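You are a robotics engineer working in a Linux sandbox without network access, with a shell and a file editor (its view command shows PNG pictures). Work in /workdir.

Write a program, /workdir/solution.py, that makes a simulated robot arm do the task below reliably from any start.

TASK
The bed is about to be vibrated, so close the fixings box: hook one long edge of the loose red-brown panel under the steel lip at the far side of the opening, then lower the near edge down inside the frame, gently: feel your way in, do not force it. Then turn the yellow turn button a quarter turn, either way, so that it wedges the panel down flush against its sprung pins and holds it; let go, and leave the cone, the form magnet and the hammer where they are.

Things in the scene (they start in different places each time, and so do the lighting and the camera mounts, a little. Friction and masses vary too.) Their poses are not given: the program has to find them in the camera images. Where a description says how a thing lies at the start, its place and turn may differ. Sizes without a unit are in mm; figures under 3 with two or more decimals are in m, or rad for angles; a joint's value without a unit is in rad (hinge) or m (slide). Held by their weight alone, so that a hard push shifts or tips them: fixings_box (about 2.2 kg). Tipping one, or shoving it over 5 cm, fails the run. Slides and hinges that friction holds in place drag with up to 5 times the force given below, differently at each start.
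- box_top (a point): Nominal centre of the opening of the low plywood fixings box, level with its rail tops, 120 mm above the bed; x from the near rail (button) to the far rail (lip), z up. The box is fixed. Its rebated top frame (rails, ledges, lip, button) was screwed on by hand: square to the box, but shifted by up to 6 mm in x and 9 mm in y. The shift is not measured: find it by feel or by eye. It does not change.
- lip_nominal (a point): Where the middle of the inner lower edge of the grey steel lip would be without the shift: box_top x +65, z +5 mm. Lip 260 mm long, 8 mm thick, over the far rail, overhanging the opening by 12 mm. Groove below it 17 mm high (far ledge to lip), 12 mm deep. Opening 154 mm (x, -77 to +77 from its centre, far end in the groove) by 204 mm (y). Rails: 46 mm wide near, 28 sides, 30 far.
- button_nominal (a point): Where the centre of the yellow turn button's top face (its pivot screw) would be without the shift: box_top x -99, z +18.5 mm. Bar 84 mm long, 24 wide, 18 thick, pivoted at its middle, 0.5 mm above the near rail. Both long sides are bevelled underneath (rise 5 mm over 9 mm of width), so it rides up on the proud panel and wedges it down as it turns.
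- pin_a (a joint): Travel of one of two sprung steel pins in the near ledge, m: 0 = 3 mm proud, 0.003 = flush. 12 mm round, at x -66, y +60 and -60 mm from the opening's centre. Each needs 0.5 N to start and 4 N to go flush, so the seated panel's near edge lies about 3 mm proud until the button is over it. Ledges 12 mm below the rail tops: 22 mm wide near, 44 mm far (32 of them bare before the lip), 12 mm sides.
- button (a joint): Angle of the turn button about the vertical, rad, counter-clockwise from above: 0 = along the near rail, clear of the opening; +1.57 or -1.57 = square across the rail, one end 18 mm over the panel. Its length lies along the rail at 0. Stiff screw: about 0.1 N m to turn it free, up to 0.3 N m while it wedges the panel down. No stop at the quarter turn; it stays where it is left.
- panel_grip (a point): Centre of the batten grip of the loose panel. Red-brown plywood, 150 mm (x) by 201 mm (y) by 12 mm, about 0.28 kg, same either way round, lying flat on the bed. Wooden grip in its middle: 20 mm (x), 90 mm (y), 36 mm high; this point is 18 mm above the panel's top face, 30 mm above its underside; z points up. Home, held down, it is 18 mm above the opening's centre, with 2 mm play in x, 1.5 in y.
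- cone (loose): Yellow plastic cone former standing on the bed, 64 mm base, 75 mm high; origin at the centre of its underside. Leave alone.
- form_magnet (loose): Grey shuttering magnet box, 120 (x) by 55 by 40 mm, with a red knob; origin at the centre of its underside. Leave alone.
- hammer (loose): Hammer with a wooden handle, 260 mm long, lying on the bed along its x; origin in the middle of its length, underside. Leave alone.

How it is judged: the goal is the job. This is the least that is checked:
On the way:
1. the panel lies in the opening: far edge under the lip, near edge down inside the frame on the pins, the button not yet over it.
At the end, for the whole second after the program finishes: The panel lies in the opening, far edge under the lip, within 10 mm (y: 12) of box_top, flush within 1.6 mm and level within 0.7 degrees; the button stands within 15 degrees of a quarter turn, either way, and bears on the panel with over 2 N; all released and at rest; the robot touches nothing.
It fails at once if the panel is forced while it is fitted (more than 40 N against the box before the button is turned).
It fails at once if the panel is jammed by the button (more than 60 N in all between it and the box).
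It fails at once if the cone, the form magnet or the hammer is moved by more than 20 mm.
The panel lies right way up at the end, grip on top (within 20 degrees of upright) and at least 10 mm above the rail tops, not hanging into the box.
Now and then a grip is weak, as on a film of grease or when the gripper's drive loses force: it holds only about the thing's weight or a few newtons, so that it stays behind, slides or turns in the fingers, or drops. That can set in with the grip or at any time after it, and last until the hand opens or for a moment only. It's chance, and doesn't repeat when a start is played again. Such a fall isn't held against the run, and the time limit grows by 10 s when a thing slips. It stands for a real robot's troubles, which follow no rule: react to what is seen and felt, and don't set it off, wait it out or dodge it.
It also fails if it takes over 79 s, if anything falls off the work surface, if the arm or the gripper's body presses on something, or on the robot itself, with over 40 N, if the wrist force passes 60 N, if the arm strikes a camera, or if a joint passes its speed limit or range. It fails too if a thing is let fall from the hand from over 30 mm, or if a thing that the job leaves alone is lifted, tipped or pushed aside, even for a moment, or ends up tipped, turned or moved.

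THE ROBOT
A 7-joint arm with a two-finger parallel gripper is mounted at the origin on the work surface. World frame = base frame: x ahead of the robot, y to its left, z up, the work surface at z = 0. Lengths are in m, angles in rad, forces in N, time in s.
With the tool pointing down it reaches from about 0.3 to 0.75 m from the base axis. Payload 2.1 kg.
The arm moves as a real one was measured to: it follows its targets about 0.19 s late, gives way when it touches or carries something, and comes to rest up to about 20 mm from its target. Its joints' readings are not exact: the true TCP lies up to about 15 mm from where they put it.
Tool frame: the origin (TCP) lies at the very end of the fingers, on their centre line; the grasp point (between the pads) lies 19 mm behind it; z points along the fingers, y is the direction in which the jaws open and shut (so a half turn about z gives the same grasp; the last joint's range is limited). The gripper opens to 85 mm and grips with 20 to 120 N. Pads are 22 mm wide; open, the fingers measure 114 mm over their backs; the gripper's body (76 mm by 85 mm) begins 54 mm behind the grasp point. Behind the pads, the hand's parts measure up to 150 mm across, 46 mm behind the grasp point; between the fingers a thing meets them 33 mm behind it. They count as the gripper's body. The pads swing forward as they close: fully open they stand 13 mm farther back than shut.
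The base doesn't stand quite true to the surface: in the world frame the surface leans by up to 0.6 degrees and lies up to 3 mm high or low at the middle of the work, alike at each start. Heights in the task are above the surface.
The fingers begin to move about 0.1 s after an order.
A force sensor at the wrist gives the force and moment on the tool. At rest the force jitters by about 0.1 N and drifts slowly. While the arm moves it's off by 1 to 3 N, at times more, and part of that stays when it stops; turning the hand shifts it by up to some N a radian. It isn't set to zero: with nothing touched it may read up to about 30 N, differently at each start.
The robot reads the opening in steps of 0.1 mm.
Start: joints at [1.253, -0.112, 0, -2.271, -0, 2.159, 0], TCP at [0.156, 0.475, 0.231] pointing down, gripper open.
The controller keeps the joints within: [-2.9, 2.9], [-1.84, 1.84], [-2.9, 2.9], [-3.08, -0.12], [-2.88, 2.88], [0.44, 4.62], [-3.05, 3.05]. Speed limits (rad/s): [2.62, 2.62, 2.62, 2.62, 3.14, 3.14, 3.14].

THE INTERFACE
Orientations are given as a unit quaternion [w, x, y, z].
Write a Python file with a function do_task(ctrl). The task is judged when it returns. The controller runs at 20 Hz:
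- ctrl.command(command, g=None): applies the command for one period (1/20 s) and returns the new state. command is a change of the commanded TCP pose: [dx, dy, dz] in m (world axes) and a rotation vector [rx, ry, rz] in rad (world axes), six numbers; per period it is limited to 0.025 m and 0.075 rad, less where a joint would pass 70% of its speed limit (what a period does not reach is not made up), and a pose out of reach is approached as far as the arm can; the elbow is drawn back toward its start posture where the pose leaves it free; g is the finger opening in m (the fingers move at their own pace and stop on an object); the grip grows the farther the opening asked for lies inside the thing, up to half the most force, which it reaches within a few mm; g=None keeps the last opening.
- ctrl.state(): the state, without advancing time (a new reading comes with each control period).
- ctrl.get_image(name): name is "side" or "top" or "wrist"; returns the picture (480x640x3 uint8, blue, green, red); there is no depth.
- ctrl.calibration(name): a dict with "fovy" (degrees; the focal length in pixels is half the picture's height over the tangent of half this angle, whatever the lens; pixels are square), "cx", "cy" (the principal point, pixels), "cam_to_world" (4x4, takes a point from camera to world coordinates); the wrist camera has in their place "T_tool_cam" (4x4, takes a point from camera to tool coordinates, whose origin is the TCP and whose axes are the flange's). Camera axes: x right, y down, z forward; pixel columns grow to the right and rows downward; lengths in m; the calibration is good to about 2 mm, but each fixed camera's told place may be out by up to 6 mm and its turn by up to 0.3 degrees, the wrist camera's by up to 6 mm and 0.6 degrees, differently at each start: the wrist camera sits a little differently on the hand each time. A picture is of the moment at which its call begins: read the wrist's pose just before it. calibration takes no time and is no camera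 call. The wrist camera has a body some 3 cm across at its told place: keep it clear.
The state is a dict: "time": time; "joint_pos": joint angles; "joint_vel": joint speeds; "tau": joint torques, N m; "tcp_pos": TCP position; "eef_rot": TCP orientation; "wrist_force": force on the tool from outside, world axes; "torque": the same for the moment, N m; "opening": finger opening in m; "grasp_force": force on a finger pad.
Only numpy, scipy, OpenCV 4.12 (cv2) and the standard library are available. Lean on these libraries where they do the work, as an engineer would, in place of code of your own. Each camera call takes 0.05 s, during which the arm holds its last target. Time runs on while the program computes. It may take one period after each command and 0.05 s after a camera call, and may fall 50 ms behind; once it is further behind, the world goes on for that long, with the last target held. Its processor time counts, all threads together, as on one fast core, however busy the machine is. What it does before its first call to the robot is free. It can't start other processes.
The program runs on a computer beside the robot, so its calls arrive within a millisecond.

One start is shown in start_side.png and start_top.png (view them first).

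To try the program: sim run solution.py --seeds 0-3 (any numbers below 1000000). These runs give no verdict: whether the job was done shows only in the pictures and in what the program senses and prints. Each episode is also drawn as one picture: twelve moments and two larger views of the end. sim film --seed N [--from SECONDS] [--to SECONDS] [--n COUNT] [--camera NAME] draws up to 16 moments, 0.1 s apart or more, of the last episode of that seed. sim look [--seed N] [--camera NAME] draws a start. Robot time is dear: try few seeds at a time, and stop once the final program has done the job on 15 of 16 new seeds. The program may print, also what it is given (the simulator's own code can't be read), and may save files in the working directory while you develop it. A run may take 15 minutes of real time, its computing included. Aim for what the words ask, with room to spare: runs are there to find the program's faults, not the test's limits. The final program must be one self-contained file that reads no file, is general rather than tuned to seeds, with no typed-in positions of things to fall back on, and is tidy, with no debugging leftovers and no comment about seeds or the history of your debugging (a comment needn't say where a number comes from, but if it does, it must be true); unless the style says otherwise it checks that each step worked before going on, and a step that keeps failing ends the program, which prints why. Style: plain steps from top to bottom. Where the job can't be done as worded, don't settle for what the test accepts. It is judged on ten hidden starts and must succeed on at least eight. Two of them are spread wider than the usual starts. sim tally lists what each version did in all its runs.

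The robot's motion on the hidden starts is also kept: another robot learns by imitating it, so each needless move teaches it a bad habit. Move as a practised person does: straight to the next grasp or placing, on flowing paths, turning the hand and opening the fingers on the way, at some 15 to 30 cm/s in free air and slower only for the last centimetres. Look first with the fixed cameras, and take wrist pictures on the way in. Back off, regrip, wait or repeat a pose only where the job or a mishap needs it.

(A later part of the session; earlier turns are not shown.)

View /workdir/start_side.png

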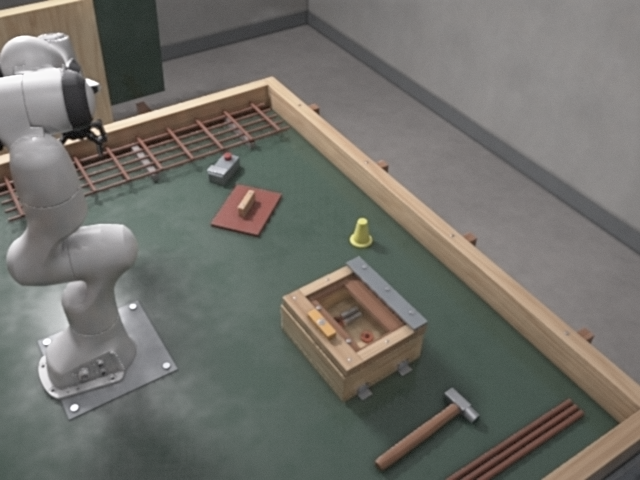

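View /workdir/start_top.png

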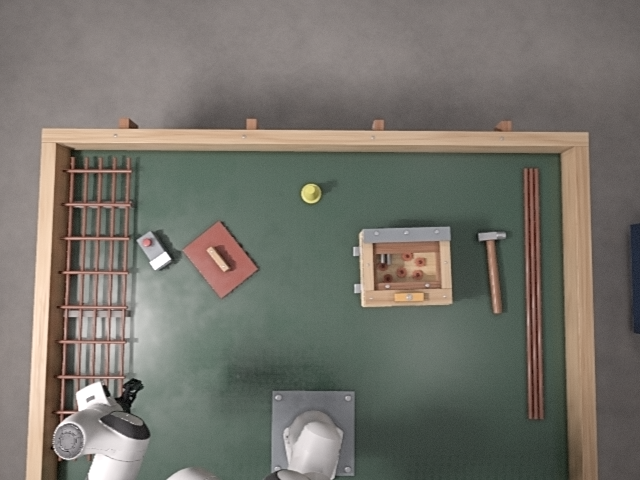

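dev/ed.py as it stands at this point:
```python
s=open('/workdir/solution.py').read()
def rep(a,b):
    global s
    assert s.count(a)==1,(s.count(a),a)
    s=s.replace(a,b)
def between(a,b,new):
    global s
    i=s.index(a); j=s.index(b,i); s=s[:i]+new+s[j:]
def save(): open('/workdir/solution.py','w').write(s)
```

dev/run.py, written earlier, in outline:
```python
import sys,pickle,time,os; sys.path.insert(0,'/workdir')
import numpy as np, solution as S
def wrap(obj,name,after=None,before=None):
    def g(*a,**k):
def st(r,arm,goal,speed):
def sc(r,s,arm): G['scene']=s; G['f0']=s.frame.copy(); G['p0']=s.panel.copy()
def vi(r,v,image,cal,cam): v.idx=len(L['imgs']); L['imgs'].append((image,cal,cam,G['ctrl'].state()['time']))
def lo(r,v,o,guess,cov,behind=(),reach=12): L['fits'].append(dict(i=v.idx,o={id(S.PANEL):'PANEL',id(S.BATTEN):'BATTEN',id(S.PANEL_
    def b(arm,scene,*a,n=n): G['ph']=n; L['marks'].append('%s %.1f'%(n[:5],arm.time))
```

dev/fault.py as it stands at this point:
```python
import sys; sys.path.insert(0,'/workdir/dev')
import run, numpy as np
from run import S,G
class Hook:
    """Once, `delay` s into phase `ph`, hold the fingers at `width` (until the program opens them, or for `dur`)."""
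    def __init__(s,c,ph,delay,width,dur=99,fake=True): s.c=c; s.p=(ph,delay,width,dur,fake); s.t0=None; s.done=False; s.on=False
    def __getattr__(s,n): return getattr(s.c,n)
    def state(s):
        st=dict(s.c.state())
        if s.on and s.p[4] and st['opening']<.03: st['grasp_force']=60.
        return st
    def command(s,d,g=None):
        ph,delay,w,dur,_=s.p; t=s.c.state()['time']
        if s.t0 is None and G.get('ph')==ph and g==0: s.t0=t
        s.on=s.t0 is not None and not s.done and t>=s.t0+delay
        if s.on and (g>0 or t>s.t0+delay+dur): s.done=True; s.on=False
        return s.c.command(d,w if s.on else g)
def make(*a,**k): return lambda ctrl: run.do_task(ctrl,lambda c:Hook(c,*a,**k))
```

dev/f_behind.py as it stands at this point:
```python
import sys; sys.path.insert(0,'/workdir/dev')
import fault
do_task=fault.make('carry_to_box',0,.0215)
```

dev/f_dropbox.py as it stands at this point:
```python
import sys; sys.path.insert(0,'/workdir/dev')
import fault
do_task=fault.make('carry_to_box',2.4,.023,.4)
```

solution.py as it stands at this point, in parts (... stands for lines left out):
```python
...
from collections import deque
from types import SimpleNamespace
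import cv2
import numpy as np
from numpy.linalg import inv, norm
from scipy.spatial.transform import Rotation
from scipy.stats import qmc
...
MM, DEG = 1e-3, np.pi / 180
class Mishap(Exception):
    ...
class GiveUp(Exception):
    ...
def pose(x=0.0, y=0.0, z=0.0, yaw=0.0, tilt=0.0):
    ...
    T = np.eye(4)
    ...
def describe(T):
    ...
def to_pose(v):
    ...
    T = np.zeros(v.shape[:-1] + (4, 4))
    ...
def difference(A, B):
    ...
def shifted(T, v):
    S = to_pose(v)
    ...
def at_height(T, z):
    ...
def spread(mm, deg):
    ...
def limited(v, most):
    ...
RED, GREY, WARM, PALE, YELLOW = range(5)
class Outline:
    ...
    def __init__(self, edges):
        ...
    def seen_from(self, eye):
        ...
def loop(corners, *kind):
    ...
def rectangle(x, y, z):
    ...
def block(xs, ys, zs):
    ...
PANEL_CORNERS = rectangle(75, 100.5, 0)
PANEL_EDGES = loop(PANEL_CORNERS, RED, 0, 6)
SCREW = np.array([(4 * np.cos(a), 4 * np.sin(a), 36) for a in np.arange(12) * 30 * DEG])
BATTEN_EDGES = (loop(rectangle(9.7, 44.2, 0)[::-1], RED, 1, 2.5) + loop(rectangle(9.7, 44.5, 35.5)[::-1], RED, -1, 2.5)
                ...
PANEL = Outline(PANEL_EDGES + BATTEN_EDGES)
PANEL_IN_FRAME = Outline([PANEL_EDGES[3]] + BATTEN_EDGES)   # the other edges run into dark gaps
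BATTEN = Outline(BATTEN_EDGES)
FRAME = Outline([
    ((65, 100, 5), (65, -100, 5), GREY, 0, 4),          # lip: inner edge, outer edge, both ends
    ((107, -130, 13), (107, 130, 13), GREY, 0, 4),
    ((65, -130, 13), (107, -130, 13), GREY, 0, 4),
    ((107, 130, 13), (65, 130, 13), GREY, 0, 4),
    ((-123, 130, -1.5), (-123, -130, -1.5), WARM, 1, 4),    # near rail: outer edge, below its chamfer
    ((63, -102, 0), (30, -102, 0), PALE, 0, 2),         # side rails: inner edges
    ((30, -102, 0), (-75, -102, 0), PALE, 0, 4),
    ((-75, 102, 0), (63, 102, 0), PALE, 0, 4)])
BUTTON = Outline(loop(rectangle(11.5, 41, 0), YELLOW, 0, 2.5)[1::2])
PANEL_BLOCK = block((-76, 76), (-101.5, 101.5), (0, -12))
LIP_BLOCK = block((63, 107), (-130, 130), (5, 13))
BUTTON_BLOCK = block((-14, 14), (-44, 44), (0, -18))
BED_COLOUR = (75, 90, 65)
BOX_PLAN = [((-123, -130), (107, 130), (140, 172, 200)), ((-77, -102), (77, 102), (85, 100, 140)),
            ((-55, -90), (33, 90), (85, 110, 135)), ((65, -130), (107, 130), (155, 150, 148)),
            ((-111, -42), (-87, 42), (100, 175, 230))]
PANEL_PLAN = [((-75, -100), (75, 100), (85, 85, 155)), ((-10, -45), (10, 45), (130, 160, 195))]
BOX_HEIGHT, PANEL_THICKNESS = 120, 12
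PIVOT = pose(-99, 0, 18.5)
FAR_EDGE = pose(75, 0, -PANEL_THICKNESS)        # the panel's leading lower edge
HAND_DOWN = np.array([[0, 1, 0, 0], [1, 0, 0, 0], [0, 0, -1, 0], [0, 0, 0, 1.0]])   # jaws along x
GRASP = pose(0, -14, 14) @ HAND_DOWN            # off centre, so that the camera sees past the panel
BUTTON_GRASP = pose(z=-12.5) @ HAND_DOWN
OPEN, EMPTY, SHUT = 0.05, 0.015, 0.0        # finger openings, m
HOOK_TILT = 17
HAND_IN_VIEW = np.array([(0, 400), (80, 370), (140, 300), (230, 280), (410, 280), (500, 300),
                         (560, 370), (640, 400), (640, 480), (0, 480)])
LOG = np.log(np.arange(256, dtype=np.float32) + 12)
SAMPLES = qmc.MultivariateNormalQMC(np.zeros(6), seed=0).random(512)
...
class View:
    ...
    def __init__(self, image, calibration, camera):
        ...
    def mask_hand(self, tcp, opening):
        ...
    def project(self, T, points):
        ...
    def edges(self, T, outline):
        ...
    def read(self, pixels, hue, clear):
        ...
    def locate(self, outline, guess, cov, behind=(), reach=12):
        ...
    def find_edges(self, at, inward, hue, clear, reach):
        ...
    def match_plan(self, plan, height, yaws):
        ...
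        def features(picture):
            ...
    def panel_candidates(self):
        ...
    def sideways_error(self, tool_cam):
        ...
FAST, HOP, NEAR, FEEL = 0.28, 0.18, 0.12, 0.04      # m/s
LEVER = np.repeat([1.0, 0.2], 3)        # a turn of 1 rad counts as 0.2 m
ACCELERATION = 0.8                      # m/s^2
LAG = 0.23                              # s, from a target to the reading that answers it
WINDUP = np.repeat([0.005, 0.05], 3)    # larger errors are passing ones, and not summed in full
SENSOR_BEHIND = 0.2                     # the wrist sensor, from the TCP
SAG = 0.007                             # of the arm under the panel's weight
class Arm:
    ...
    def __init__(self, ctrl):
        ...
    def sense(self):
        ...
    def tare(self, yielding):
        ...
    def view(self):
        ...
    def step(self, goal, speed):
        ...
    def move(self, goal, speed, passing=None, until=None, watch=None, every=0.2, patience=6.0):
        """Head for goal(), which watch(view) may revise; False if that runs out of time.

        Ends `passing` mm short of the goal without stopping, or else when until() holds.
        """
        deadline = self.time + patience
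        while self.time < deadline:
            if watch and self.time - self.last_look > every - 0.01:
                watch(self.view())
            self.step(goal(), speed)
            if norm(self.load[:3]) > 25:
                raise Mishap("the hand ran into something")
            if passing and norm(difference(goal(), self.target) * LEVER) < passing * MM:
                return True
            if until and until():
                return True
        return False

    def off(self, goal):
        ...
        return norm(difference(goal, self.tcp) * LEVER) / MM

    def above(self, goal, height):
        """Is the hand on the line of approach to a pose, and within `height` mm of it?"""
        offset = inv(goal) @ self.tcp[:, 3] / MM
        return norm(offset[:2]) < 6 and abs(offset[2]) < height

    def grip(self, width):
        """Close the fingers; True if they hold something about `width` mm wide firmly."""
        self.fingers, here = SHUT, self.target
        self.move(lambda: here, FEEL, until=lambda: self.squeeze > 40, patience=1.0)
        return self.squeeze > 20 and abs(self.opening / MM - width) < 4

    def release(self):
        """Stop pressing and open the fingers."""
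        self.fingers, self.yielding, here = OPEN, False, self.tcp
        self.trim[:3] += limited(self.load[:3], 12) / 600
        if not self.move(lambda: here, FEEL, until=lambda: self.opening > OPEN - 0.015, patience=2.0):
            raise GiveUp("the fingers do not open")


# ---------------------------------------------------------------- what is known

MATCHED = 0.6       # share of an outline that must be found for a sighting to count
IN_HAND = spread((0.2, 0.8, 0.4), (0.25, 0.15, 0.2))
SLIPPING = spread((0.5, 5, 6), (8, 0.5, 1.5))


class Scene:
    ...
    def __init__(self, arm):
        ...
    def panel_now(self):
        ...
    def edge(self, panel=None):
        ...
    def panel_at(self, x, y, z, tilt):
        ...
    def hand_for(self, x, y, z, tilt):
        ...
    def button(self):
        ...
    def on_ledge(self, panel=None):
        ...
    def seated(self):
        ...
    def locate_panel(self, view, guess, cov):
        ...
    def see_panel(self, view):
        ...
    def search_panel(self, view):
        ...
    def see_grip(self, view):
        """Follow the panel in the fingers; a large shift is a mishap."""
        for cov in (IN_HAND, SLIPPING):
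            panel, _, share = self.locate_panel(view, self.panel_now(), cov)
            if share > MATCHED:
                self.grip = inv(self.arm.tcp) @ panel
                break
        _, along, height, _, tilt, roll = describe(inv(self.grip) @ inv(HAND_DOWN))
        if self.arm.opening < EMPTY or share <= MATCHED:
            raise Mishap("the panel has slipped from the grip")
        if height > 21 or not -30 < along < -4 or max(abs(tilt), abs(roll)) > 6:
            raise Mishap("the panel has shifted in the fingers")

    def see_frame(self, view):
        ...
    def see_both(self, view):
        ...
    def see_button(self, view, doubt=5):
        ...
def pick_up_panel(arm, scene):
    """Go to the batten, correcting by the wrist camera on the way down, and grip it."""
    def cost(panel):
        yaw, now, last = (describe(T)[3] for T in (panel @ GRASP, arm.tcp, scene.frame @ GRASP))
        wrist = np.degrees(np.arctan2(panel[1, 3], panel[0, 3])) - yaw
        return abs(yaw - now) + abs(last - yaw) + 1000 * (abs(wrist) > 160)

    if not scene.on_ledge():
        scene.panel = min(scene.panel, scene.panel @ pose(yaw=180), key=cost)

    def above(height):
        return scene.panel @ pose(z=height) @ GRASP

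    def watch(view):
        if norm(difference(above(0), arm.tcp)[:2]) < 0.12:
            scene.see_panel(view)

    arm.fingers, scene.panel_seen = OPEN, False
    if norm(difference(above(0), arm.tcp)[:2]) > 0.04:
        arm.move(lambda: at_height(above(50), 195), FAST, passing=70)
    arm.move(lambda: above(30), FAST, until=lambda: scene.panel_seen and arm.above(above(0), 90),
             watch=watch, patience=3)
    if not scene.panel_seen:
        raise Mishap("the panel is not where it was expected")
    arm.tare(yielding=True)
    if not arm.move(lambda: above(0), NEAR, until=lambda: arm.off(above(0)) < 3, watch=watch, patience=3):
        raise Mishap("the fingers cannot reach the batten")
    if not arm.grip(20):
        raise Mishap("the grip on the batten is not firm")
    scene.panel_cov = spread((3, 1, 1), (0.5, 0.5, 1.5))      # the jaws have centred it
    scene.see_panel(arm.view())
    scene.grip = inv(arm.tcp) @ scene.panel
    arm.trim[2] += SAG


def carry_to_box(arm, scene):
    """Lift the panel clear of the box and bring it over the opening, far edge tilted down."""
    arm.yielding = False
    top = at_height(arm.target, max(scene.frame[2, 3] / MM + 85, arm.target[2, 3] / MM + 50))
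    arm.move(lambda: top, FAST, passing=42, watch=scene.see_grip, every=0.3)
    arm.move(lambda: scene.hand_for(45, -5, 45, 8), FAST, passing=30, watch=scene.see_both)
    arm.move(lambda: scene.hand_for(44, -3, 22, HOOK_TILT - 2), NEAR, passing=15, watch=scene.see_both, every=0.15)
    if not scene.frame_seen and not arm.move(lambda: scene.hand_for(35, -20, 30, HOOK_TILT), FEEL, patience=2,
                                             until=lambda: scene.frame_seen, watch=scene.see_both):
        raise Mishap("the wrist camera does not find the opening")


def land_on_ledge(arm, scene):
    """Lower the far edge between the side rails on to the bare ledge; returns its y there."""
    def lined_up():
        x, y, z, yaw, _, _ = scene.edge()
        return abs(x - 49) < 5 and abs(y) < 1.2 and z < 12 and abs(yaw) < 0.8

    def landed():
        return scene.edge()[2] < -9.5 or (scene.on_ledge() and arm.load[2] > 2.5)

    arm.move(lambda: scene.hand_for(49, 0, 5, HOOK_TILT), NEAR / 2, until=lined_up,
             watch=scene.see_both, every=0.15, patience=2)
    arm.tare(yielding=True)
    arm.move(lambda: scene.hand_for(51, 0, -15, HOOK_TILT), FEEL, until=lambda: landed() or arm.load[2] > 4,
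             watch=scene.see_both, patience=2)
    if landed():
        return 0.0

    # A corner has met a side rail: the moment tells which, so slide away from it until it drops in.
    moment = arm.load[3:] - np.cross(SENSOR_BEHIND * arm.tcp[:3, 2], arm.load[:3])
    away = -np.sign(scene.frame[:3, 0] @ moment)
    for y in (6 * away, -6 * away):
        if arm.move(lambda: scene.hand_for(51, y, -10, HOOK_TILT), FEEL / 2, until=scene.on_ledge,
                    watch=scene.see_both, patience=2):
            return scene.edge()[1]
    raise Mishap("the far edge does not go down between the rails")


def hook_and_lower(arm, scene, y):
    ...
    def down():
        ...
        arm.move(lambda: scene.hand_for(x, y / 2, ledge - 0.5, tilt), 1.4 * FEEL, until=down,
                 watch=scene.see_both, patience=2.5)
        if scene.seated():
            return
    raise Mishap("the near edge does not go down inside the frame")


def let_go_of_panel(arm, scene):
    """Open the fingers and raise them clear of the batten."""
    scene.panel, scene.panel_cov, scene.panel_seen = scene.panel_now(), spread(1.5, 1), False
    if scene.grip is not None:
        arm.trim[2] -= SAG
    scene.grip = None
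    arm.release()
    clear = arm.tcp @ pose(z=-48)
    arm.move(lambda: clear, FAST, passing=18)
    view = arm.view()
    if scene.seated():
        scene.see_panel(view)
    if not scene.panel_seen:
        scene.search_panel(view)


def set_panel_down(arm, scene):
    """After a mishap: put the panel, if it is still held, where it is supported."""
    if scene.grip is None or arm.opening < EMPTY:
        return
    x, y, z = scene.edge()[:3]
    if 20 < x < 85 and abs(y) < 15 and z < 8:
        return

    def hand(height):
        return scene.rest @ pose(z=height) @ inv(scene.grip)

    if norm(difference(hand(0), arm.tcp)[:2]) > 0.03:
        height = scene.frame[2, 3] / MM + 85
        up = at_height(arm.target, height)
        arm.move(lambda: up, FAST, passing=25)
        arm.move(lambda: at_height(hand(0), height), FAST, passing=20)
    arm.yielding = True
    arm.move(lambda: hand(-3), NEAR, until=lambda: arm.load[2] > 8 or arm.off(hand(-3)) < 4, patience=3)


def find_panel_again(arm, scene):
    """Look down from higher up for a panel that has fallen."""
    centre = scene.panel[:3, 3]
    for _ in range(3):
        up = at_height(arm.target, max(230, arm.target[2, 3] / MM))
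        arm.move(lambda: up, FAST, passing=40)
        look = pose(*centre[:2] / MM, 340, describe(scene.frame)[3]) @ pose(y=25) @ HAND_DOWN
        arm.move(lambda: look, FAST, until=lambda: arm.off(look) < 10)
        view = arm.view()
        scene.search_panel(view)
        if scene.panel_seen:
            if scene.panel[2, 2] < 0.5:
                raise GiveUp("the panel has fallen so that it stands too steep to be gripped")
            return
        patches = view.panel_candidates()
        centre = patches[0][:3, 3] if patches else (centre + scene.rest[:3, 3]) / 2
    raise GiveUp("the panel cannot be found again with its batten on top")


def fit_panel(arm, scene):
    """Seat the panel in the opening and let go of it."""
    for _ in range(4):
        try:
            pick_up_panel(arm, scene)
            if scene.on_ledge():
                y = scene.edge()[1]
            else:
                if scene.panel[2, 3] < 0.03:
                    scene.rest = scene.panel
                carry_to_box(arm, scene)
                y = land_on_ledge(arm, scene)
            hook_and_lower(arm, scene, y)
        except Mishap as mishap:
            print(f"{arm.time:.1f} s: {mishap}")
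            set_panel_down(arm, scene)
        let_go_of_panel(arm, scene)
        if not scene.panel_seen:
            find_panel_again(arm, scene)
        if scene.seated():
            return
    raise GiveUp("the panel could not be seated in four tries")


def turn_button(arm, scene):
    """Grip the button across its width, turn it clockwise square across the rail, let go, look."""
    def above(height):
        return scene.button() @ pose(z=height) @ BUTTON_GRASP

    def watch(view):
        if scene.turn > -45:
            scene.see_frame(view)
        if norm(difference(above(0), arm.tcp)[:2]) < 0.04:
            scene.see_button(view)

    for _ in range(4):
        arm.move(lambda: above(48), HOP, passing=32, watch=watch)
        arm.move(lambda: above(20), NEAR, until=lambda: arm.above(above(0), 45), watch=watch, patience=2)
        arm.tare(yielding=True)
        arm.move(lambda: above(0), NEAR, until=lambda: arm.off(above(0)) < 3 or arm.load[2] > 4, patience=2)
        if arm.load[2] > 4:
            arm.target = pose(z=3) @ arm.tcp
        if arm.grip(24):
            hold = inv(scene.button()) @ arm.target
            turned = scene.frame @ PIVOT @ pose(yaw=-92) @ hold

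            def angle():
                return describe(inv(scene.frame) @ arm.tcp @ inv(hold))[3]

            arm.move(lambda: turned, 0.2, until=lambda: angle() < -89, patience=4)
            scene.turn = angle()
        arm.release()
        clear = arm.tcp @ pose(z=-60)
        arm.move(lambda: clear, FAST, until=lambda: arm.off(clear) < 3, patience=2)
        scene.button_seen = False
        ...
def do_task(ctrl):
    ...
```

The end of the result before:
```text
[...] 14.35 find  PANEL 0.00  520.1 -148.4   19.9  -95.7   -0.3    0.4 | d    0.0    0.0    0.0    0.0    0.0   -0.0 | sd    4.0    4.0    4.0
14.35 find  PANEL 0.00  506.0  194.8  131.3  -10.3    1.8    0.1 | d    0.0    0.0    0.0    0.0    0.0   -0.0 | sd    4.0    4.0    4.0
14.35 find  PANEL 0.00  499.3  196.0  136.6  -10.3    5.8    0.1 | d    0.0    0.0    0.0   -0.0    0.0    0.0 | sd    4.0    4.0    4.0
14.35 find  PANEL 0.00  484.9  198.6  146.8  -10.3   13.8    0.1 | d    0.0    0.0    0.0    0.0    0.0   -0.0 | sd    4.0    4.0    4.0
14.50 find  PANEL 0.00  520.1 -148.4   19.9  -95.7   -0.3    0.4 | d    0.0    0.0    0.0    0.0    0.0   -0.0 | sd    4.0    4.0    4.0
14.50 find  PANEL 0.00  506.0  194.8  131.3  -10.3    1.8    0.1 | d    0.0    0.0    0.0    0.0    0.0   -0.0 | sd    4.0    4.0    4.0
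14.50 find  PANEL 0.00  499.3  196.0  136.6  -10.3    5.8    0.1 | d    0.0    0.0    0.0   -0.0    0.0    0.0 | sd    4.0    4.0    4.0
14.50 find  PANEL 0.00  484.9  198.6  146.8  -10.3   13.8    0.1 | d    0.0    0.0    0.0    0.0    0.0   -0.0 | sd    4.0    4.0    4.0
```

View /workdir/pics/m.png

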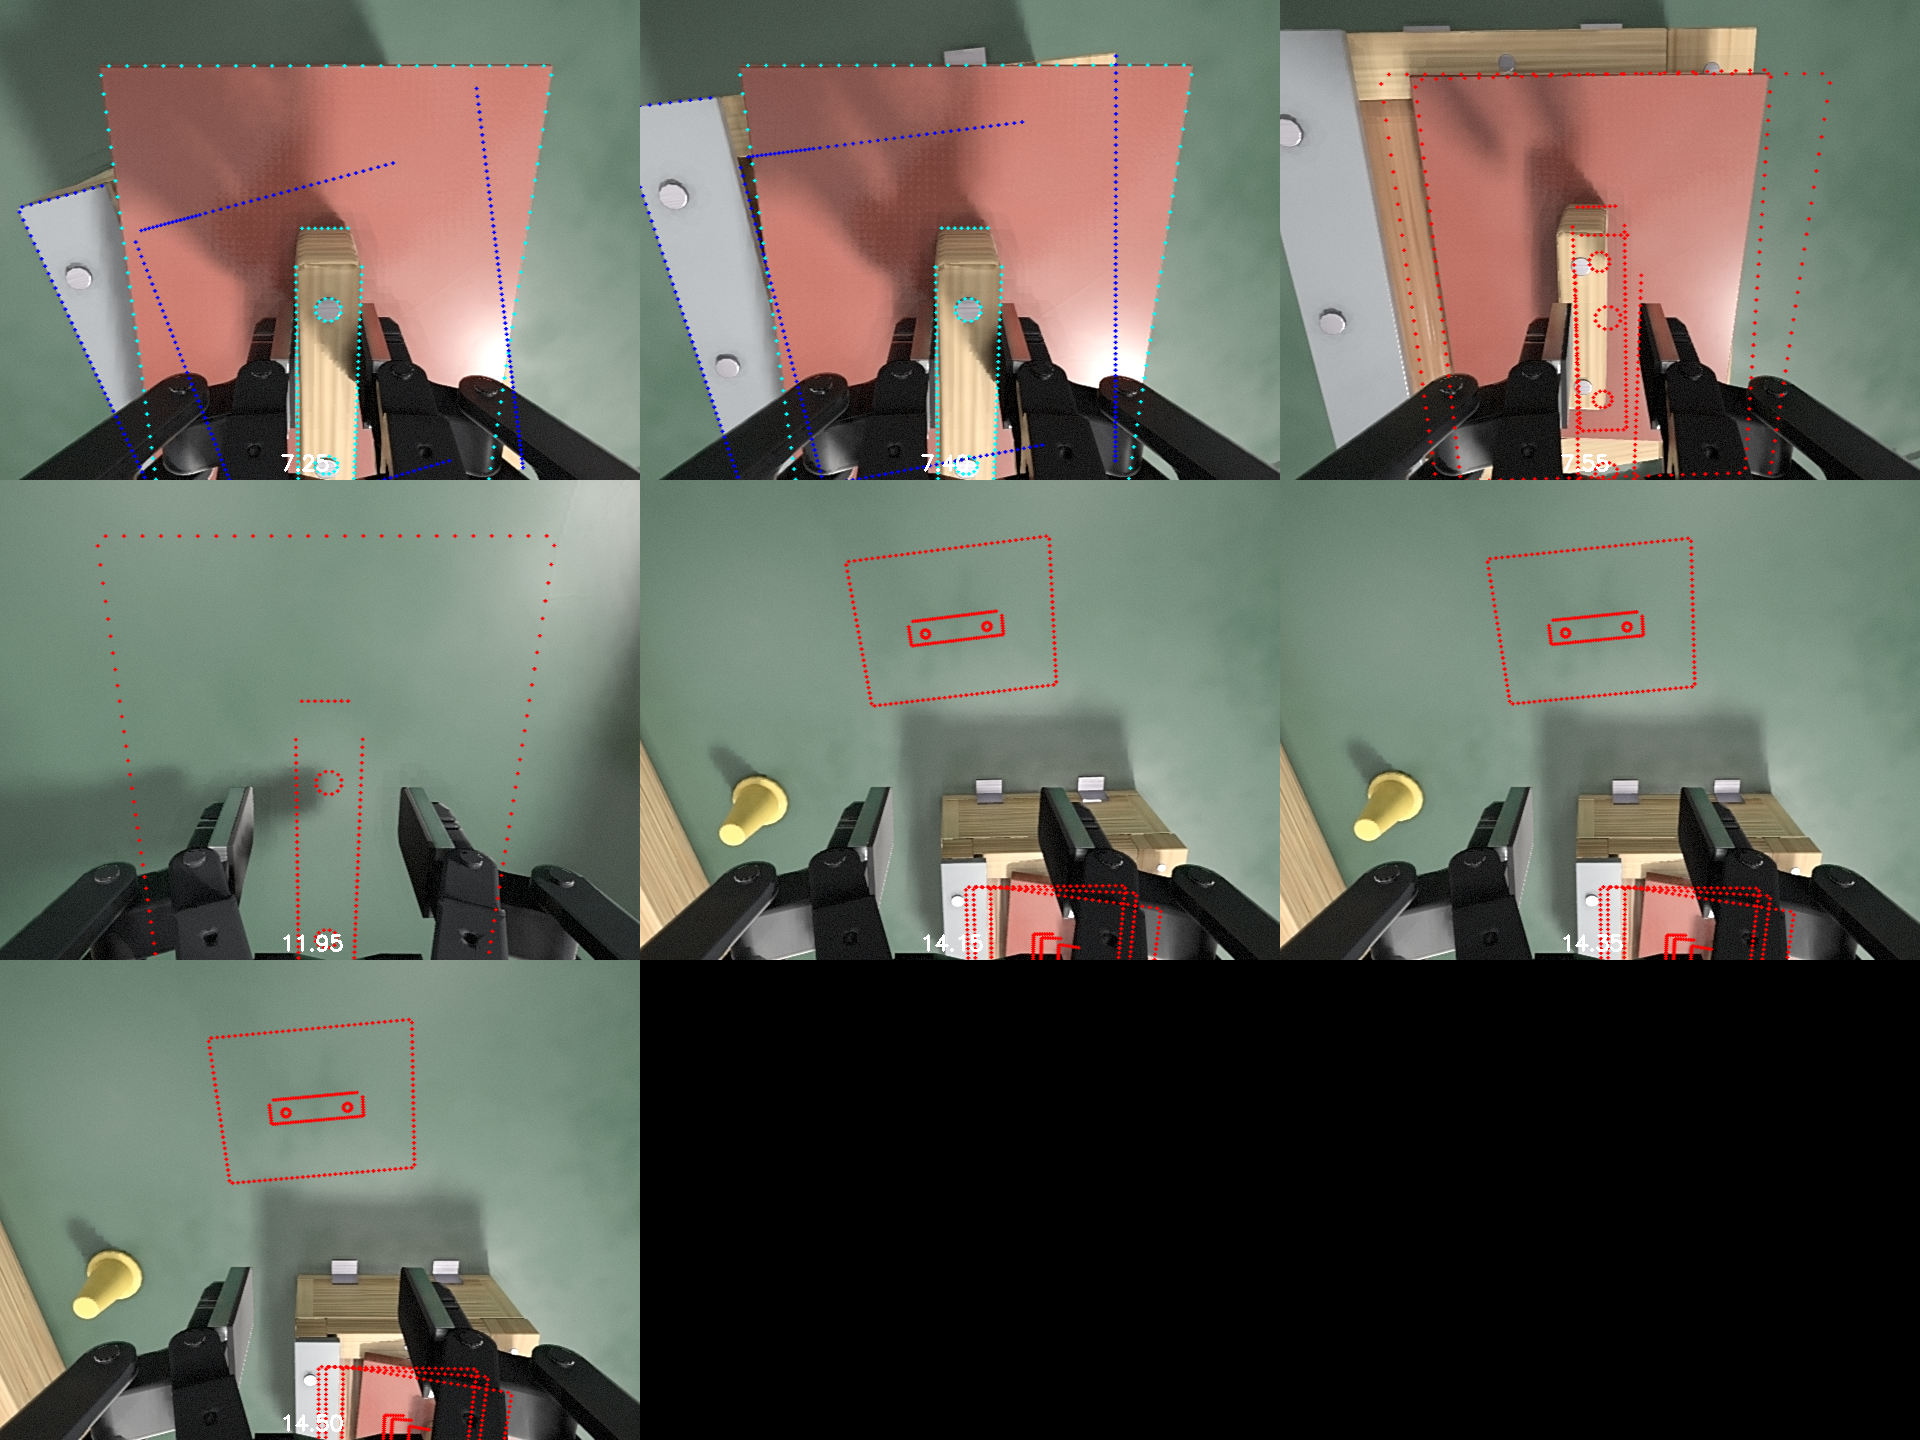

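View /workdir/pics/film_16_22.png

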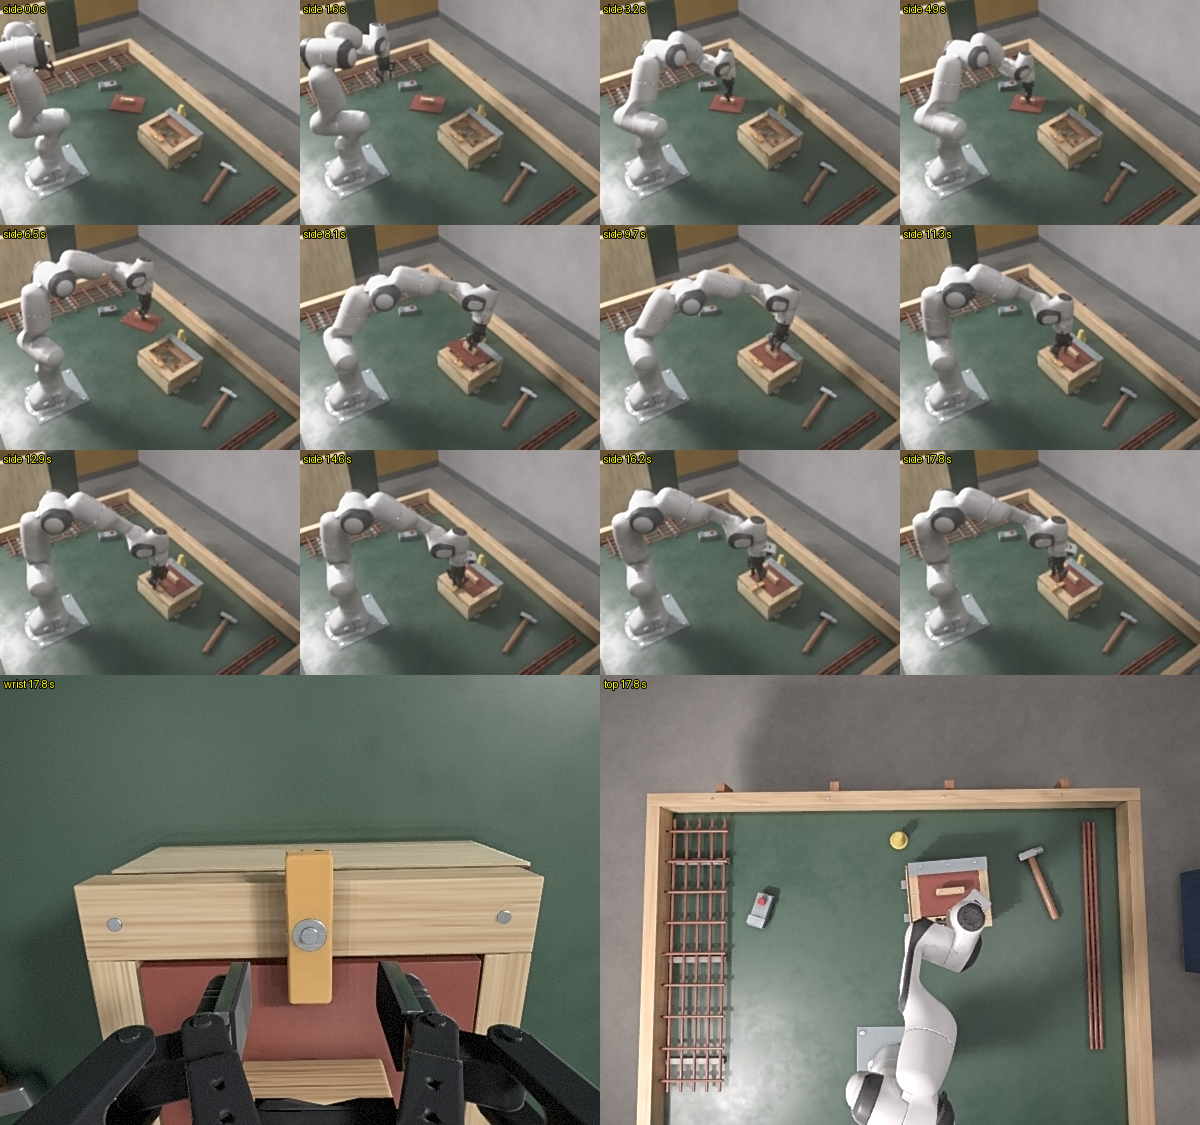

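```bash
cd /workdir; cat > dev/e3.py <<'E'
from ed import *
rep('''        deadline = self.time + patience
''','''        deadline, too_hard = self.time + patience, max(25, norm(self.load[:3]) + 5)
''')
rep('''            if norm(self.load[:3]) > 25:
''','''            if norm(self.load[:3]) > too_hard:
                self.target, self.velocity = self.tcp, np.zeros(6)
''')
between("    def grip(self, width):","# ---------------------------------------------------------------- what",'''    def halt(self, seconds, until=None):
        """Brake, and stay there."""
        here = shifted(self.target, self.velocity / LEVER * 0.15)
        return self.move(lambda: here, FAST, until=until, patience=seconds)

    def grip(self, width):
        """Close the fingers; True if they hold something about `width` mm wide firmly."""
        self.fingers = SHUT
        return self.halt(0.8, until=lambda: self.squeeze > 40) and abs(self.opening / MM - width) < 4

    def release(self):
        """Stop pressing and open the fingers."""
        self.fingers = float(np.clip(self.opening + 0.025, OPEN, 0.085)) if self.squeeze > 0 else OPEN
        self.yielding, here = False, self.tcp
        self.trim[:3] += limited(self.load[:3], 12) / 600
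        if not self.move(lambda: here, FEEL, until=lambda: self.opening > self.fingers - 0.015, patience=2):
            raise GiveUp("the fingers do not open")


''')
rep('''                self.grip = inv(self.arm.tcp) @ panel
''','''                self.panel, self.grip = panel, inv(self.arm.tcp) @ panel
''')
rep("        return abs(yaw - now) + abs(last - yaw) + 1000 * (abs(wrist) > 160)",
"        return abs(yaw - now) + abs(last - yaw) + 30 * max(abs(wrist) - 148, 0) + 1000 * (abs(last - yaw) > 175)")
rep('''    def cost(panel):
''','''    def cost(panel):    # of the turning, within the last joint's range
''')
rep("at_height(above(50), 195)","at_height(above(50), max(195, above(60)[2, 3] / MM))")
rep('''    arm.yielding = False
    top =''','''    x, y, z, yaw, _, _ = scene.edge()
    if 60 < x < 85 and abs(y) < 20 and -18 < z < 2 and abs(yaw) < 20:      # it fell partly under the lip
        back = scene.frame @ pose(52, y, z, yaw, HOOK_TILT) @ inv(scene.grip @ FAR_EDGE)
        arm.move(lambda: back, FEEL, until=lambda: arm.off(back) < 6, patience=3)
    arm.yielding = False
    top =''')
between("def let_go_of_panel","def fit_panel",'''def set_panel_down(arm, scene):
    """After a mishap in the air: if the panel is still held, put it back on the bed."""
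    def dropped():
        return arm.opening < EMPTY

    def hand(height):
        return scene.rest @ pose(z=height) @ inv(scene.grip)

    def watch(view):
        panel, _, share = scene.locate_panel(view, scene.panel_now(), SLIPPING)
        if share > MATCHED:
            scene.panel, scene.grip = panel, inv(arm.tcp) @ panel

    x, y, z = scene.edge(scene.panel)[:3]
    in_opening = 20 < x < 85 and abs(y) < 15 and -20 < z < 8
    on_bed = scene.panel[2, 3] < scene.rest[2, 3] + 0.012
    if scene.grip is None or in_opening or on_bed or arm.halt(0.4, until=dropped):
        return
    if norm(difference(hand(0), arm.tcp)[:2]) > 0.03:
        height = scene.frame[2, 3] / MM + 95
        up = at_height(arm.target, height)
        arm.move(lambda: up, FAST, passing=30, until=dropped)
        arm.move(lambda: at_height(hand(0), height), FAST, passing=20, until=dropped, watch=watch)
    arm.tare(yielding=True)
    for height, speed in ((30, FAST), (-5, FEEL)):
        if not dropped() and arm.load[2] < 6:
            arm.move(lambda: hand(height), speed, watch=watch, patience=3,
                     until=lambda: dropped() or arm.load[2] > 6 or arm.off(hand(height)) < 4 + max(height, 0))


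def let_go_of_panel(arm, scene):
    """Open the fingers, raise them clear of the batten, and look how the panel lies."""
    if scene.grip is not None:
        arm.trim[2] -= SAG
        if scene.seated():
            scene.panel = scene.panel_now()
    scene.grip, scene.panel_cov, scene.panel_seen = None, spread(1.5, 1), False
    arm.release()
    clear = arm.tcp @ pose(z=-48)
    arm.move(lambda: clear, FAST, passing=18)
    view = arm.view()
    if scene.seated():
        scene.see_panel(view)
    if not scene.panel_seen:
        scene.search_panel(view)


def find_panel_again(arm, scene):
    """Look down from higher up for a panel that has fallen."""
    centre = scene.panel[:3, 3]
    for _ in range(4):
        up = at_height(arm.target, max(230, arm.target[2, 3] / MM))
        arm.move(lambda: up, FAST, passing=40)
        look = pose(*limited(centre[:2], 0.62) / MM, 380, describe(scene.frame)[3]) @ pose(y=20) @ HAND_DOWN
        arm.move(lambda: look, FAST, until=lambda: arm.off(look) < 10)
        view = arm.view()
        scene.search_panel(view)
        if scene.panel_seen:
            if scene.panel[2, 2] < 0.5:
                raise GiveUp("the panel has fallen so that it stands too steep to be gripped")
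            return
        patches = view.panel_candidates()
        centre = patches[0][:3, 3] if patches else (centre + scene.rest[:3, 3]) / 2
    raise GiveUp("the panel cannot be found again with its batten on top")


''')
rep('''until=lambda: angle() < -89, patience=4)''','''until=lambda: angle() < -89 or arm.opening > 0.03, patience=4)''')
save()
E
python3 dev/e3.py
cat > dev/f_side.py <<'E'
import sys; sys.path.insert(0,'/workdir/dev')
import run; from run import S,G
h=S.Scene.hand_for
S.Scene.hand_for=lambda s,x,y,z,t: h(s,x,y+(3.5 if y==0 and G['ph']=='land_on_ledge' else 0),z,t)
do_task=run.do_task
E
mk(){ printf "import sys; sys.path.insert(0,'/workdir/dev')\nimport fault\ndo_task=fault.make($2)\n" > dev/$1.py; }
mk f_btn "'turn_button',.9,.045,99,False"; mk f_soft "'carry_to_box',1.0,.0204,.15"
sim run dev/f_behind.py --seeds 20; sim run dev/f_dropbox.py --seeds 23; sim run dev/f_side.py --seeds 24;  sim run dev/f_btn.py --seeds 25; sim run dev/f_soft.py --seeds 26
```

```text
seed 20: ran (22.46 s, 0.36 s of it while the program computed)
  peaks (forces smoothed over 0.04 s; joint_speed as a share of its limit): {'wrist_N': 11.81, 'joint_speed': 0.41}
  printed:
    4.4 s: the panel has shifted in the fingers
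    21.1 s: panel seated, button at -89 degrees
    off panel [10.8  4.8  5.6] frame [ 0.8 -2.6  4.1] grip [ -1.1 -15.2  14.   -0.1   0.2   0.6] land [47.2  0.8 -9.8  0.  17.7  0.4]
    maxF {'pick': 2.9, 'carr': 2.9, 'set_': 3.1, 'let_': 2.2, 'land': 3.5, 'hook': 12.9, 'turn': 9.3} turn0 -1 Mz 0.36 q7 -2.30 -0.00
    pick_ 0.3 | carry 3.8 | set_p 4.4 | let_g 6.5 | pick_ 7.0 | carry 9.2 | land_ 12.6 | hook_ 13.7 | let_g 15.6 | turn_ 16.2
    /workdir/data/run_2811775361.pkl
seed 20 drawn, picture: /workdir/pics/film_18_20.png
1 run
seed 23: ran (21.42 s, 0.38 s of it while the program computed)
  peaks (forces smoothed over 0.04 s; joint_speed as a share of its limit): {'wrist_N': 10.65, 'joint_speed': 0.34}
  printed:
    7.5 s: the panel has slipped from the grip
    20.1 s: panel seated, button at -90 degrees
    off panel [-41.2 337.7 135.5] frame [ 7.1 -4.1  6.3] grip [ -0.8 -14.1  14.3   0.1   0.1   0.1] land [ 45.9  -1.5 -10.2   0.2  18.   -0.4]
    maxF {'pick': 3.6, 'carr': 5.2, 'land': 5.1, 'set_': 3.6, 'let_': 4.7, 'hook': 13.4, 'turn': 10.7} turn0 2 Mz 0.55 q7 -1.18 0.66
    pick_ 0.3 | carry 4.8 | land_ 7.5 | set_p 7.5 | let_g 7.9 | pick_ 8.6 | carry 10.2 | land_ 10.7 | hook_ 12.1 | let_g 14.0 | turn_ 14.6
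    /workdir/data/run_2846096909.pkl
seed 23 drawn, picture: /workdir/pics/film_19_23.png
1 run
seed 24: ran (18.47 s, 0.37 s of it while the program computed)
  peaks (forces smoothed over 0.04 s; joint_speed as a share of its limit): {'wrist_N': 11.96, 'joint_speed': 0.34}
  printed:
    17.0 s: panel seated, button at -90 degrees
    off panel [  8.1 -18.4  -0. ] frame [  2.9 -23.5   0.4] grip [ -0.4 -13.4  12.1  -0.5   0.1  -0.3] land [46.9 -1.2 -5.4  0.3 16.9  0.1]
    maxF {'pick': 3.0, 'carr': 3.8, 'land': 6.4, 'hook': 10.0, 'let_': 4.3, 'turn': 6.9} turn0 7 Mz 0.54 q7 -2.28 0.00
    pick_ 0.3 | carry 3.6 | land_ 6.4 | hook_ 9.6 | let_g 11.5 | turn_ 12.1
    /workdir/data/run_2876848433.pkl
seed 24 drawn, picture: /workdir/pics/film_20_24.png
1 run
seed 25: ran (22.47 s, 0.33 s of it while the program computed)
  peaks (forces smoothed over 0.04 s; joint_speed as a share of its limit): {'wrist_N': 10.24, 'joint_speed': 0.38}
  printed:
    16.6 s: the button is not yet square across the rail
    21.1 s: panel seated, button at -90 degrees
    off panel [ 3.6 -4.6  3.1] frame [12.7 -4.5  3.1] grip [ -0.5 -14.2  12.4   0.2   0.4  -0. ] land [48.4 -0.6 -9.9 -0.  17.9 -0.2]
    maxF {'pick': 2.0, 'carr': 5.8, 'land': 4.0, 'hook': 11.7, 'let_': 3.2, 'turn': 10.1} turn0 -4 Mz 0.41 q7 -1.81 0.60
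    pick_ 0.3 | carry 5.8 | land_ 8.6 | hook_ 9.9 | let_g 11.9 | turn_ 12.4
    /workdir/data/run_2909414400.pkl
seed 25 drawn, picture: /workdir/pics/film_21_25.png
1 run
seed 26: stopped at 24.82 s: the program stopped with an error, or used up its computing time (24.82 s, 0.47 s of it while the program computed)
  peaks (forces smoothed over 0.04 s; joint_speed as a share of its limit): {'wrist_N': 12.05, 'joint_speed': 0.34}
  printed:
    Traceback (most recent call last):
      File "/workdir/dev/fault.py", line 18, in <lambda>
        def make(*a,**k): return lambda ctrl: run.do_task(ctrl,lambda c:Hook(c,*a,**k))
                                              ~~~~~~~~~~~^^^^^^^^^^^^^^^^^^^^^^^^^^^^^^
      File "/workdir/dev/run.py", line 37, in do_task
        print(name); pickle.dump(L,open(name,'wb'))
                     ~~~~~~~~~~~^^^^^^^^^^^^^^^^^^^
    OSError: [Errno 27] File too large
    6.1 s: the panel has slipped from the grip
    9.9 s: the panel has slipped from the grip
    24.8 s: panel seated, button at -88 degrees
    off panel [21.2 37.7  3.4] frame [11.4 -6.   2.7] grip [ -0.  -14.6  14.    0.1  -0.    0.4] land [ 49.7  -0.3 -11.1  -0.   17.7  -0.3]
    maxF {'pick': 4.1, 'carr': 6.1, 'set_': 2.2, 'let_': 3.4, 'land': 5.0, 'hook': 13.3, 'turn': 5.6} turn0 -9 Mz 0.63 q7 -1.52 0.20
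    pick_ 0.3 | carry 4.7 | set_p 6.1 | let_g 6.2 | pick_ 6.9 | carry 9.3 | set_p 9.9 | let_g 9.9 | pick_ 10.6 | carry 12.7 | land_ 15.3 | hook_ 17.3 | let_g 19.2 | turn_ 19.8
    /workdir/data/run_2983193430.pkl
seed 26 drawn, picture: /workdir/pics/film_22_26.png
1 run
```

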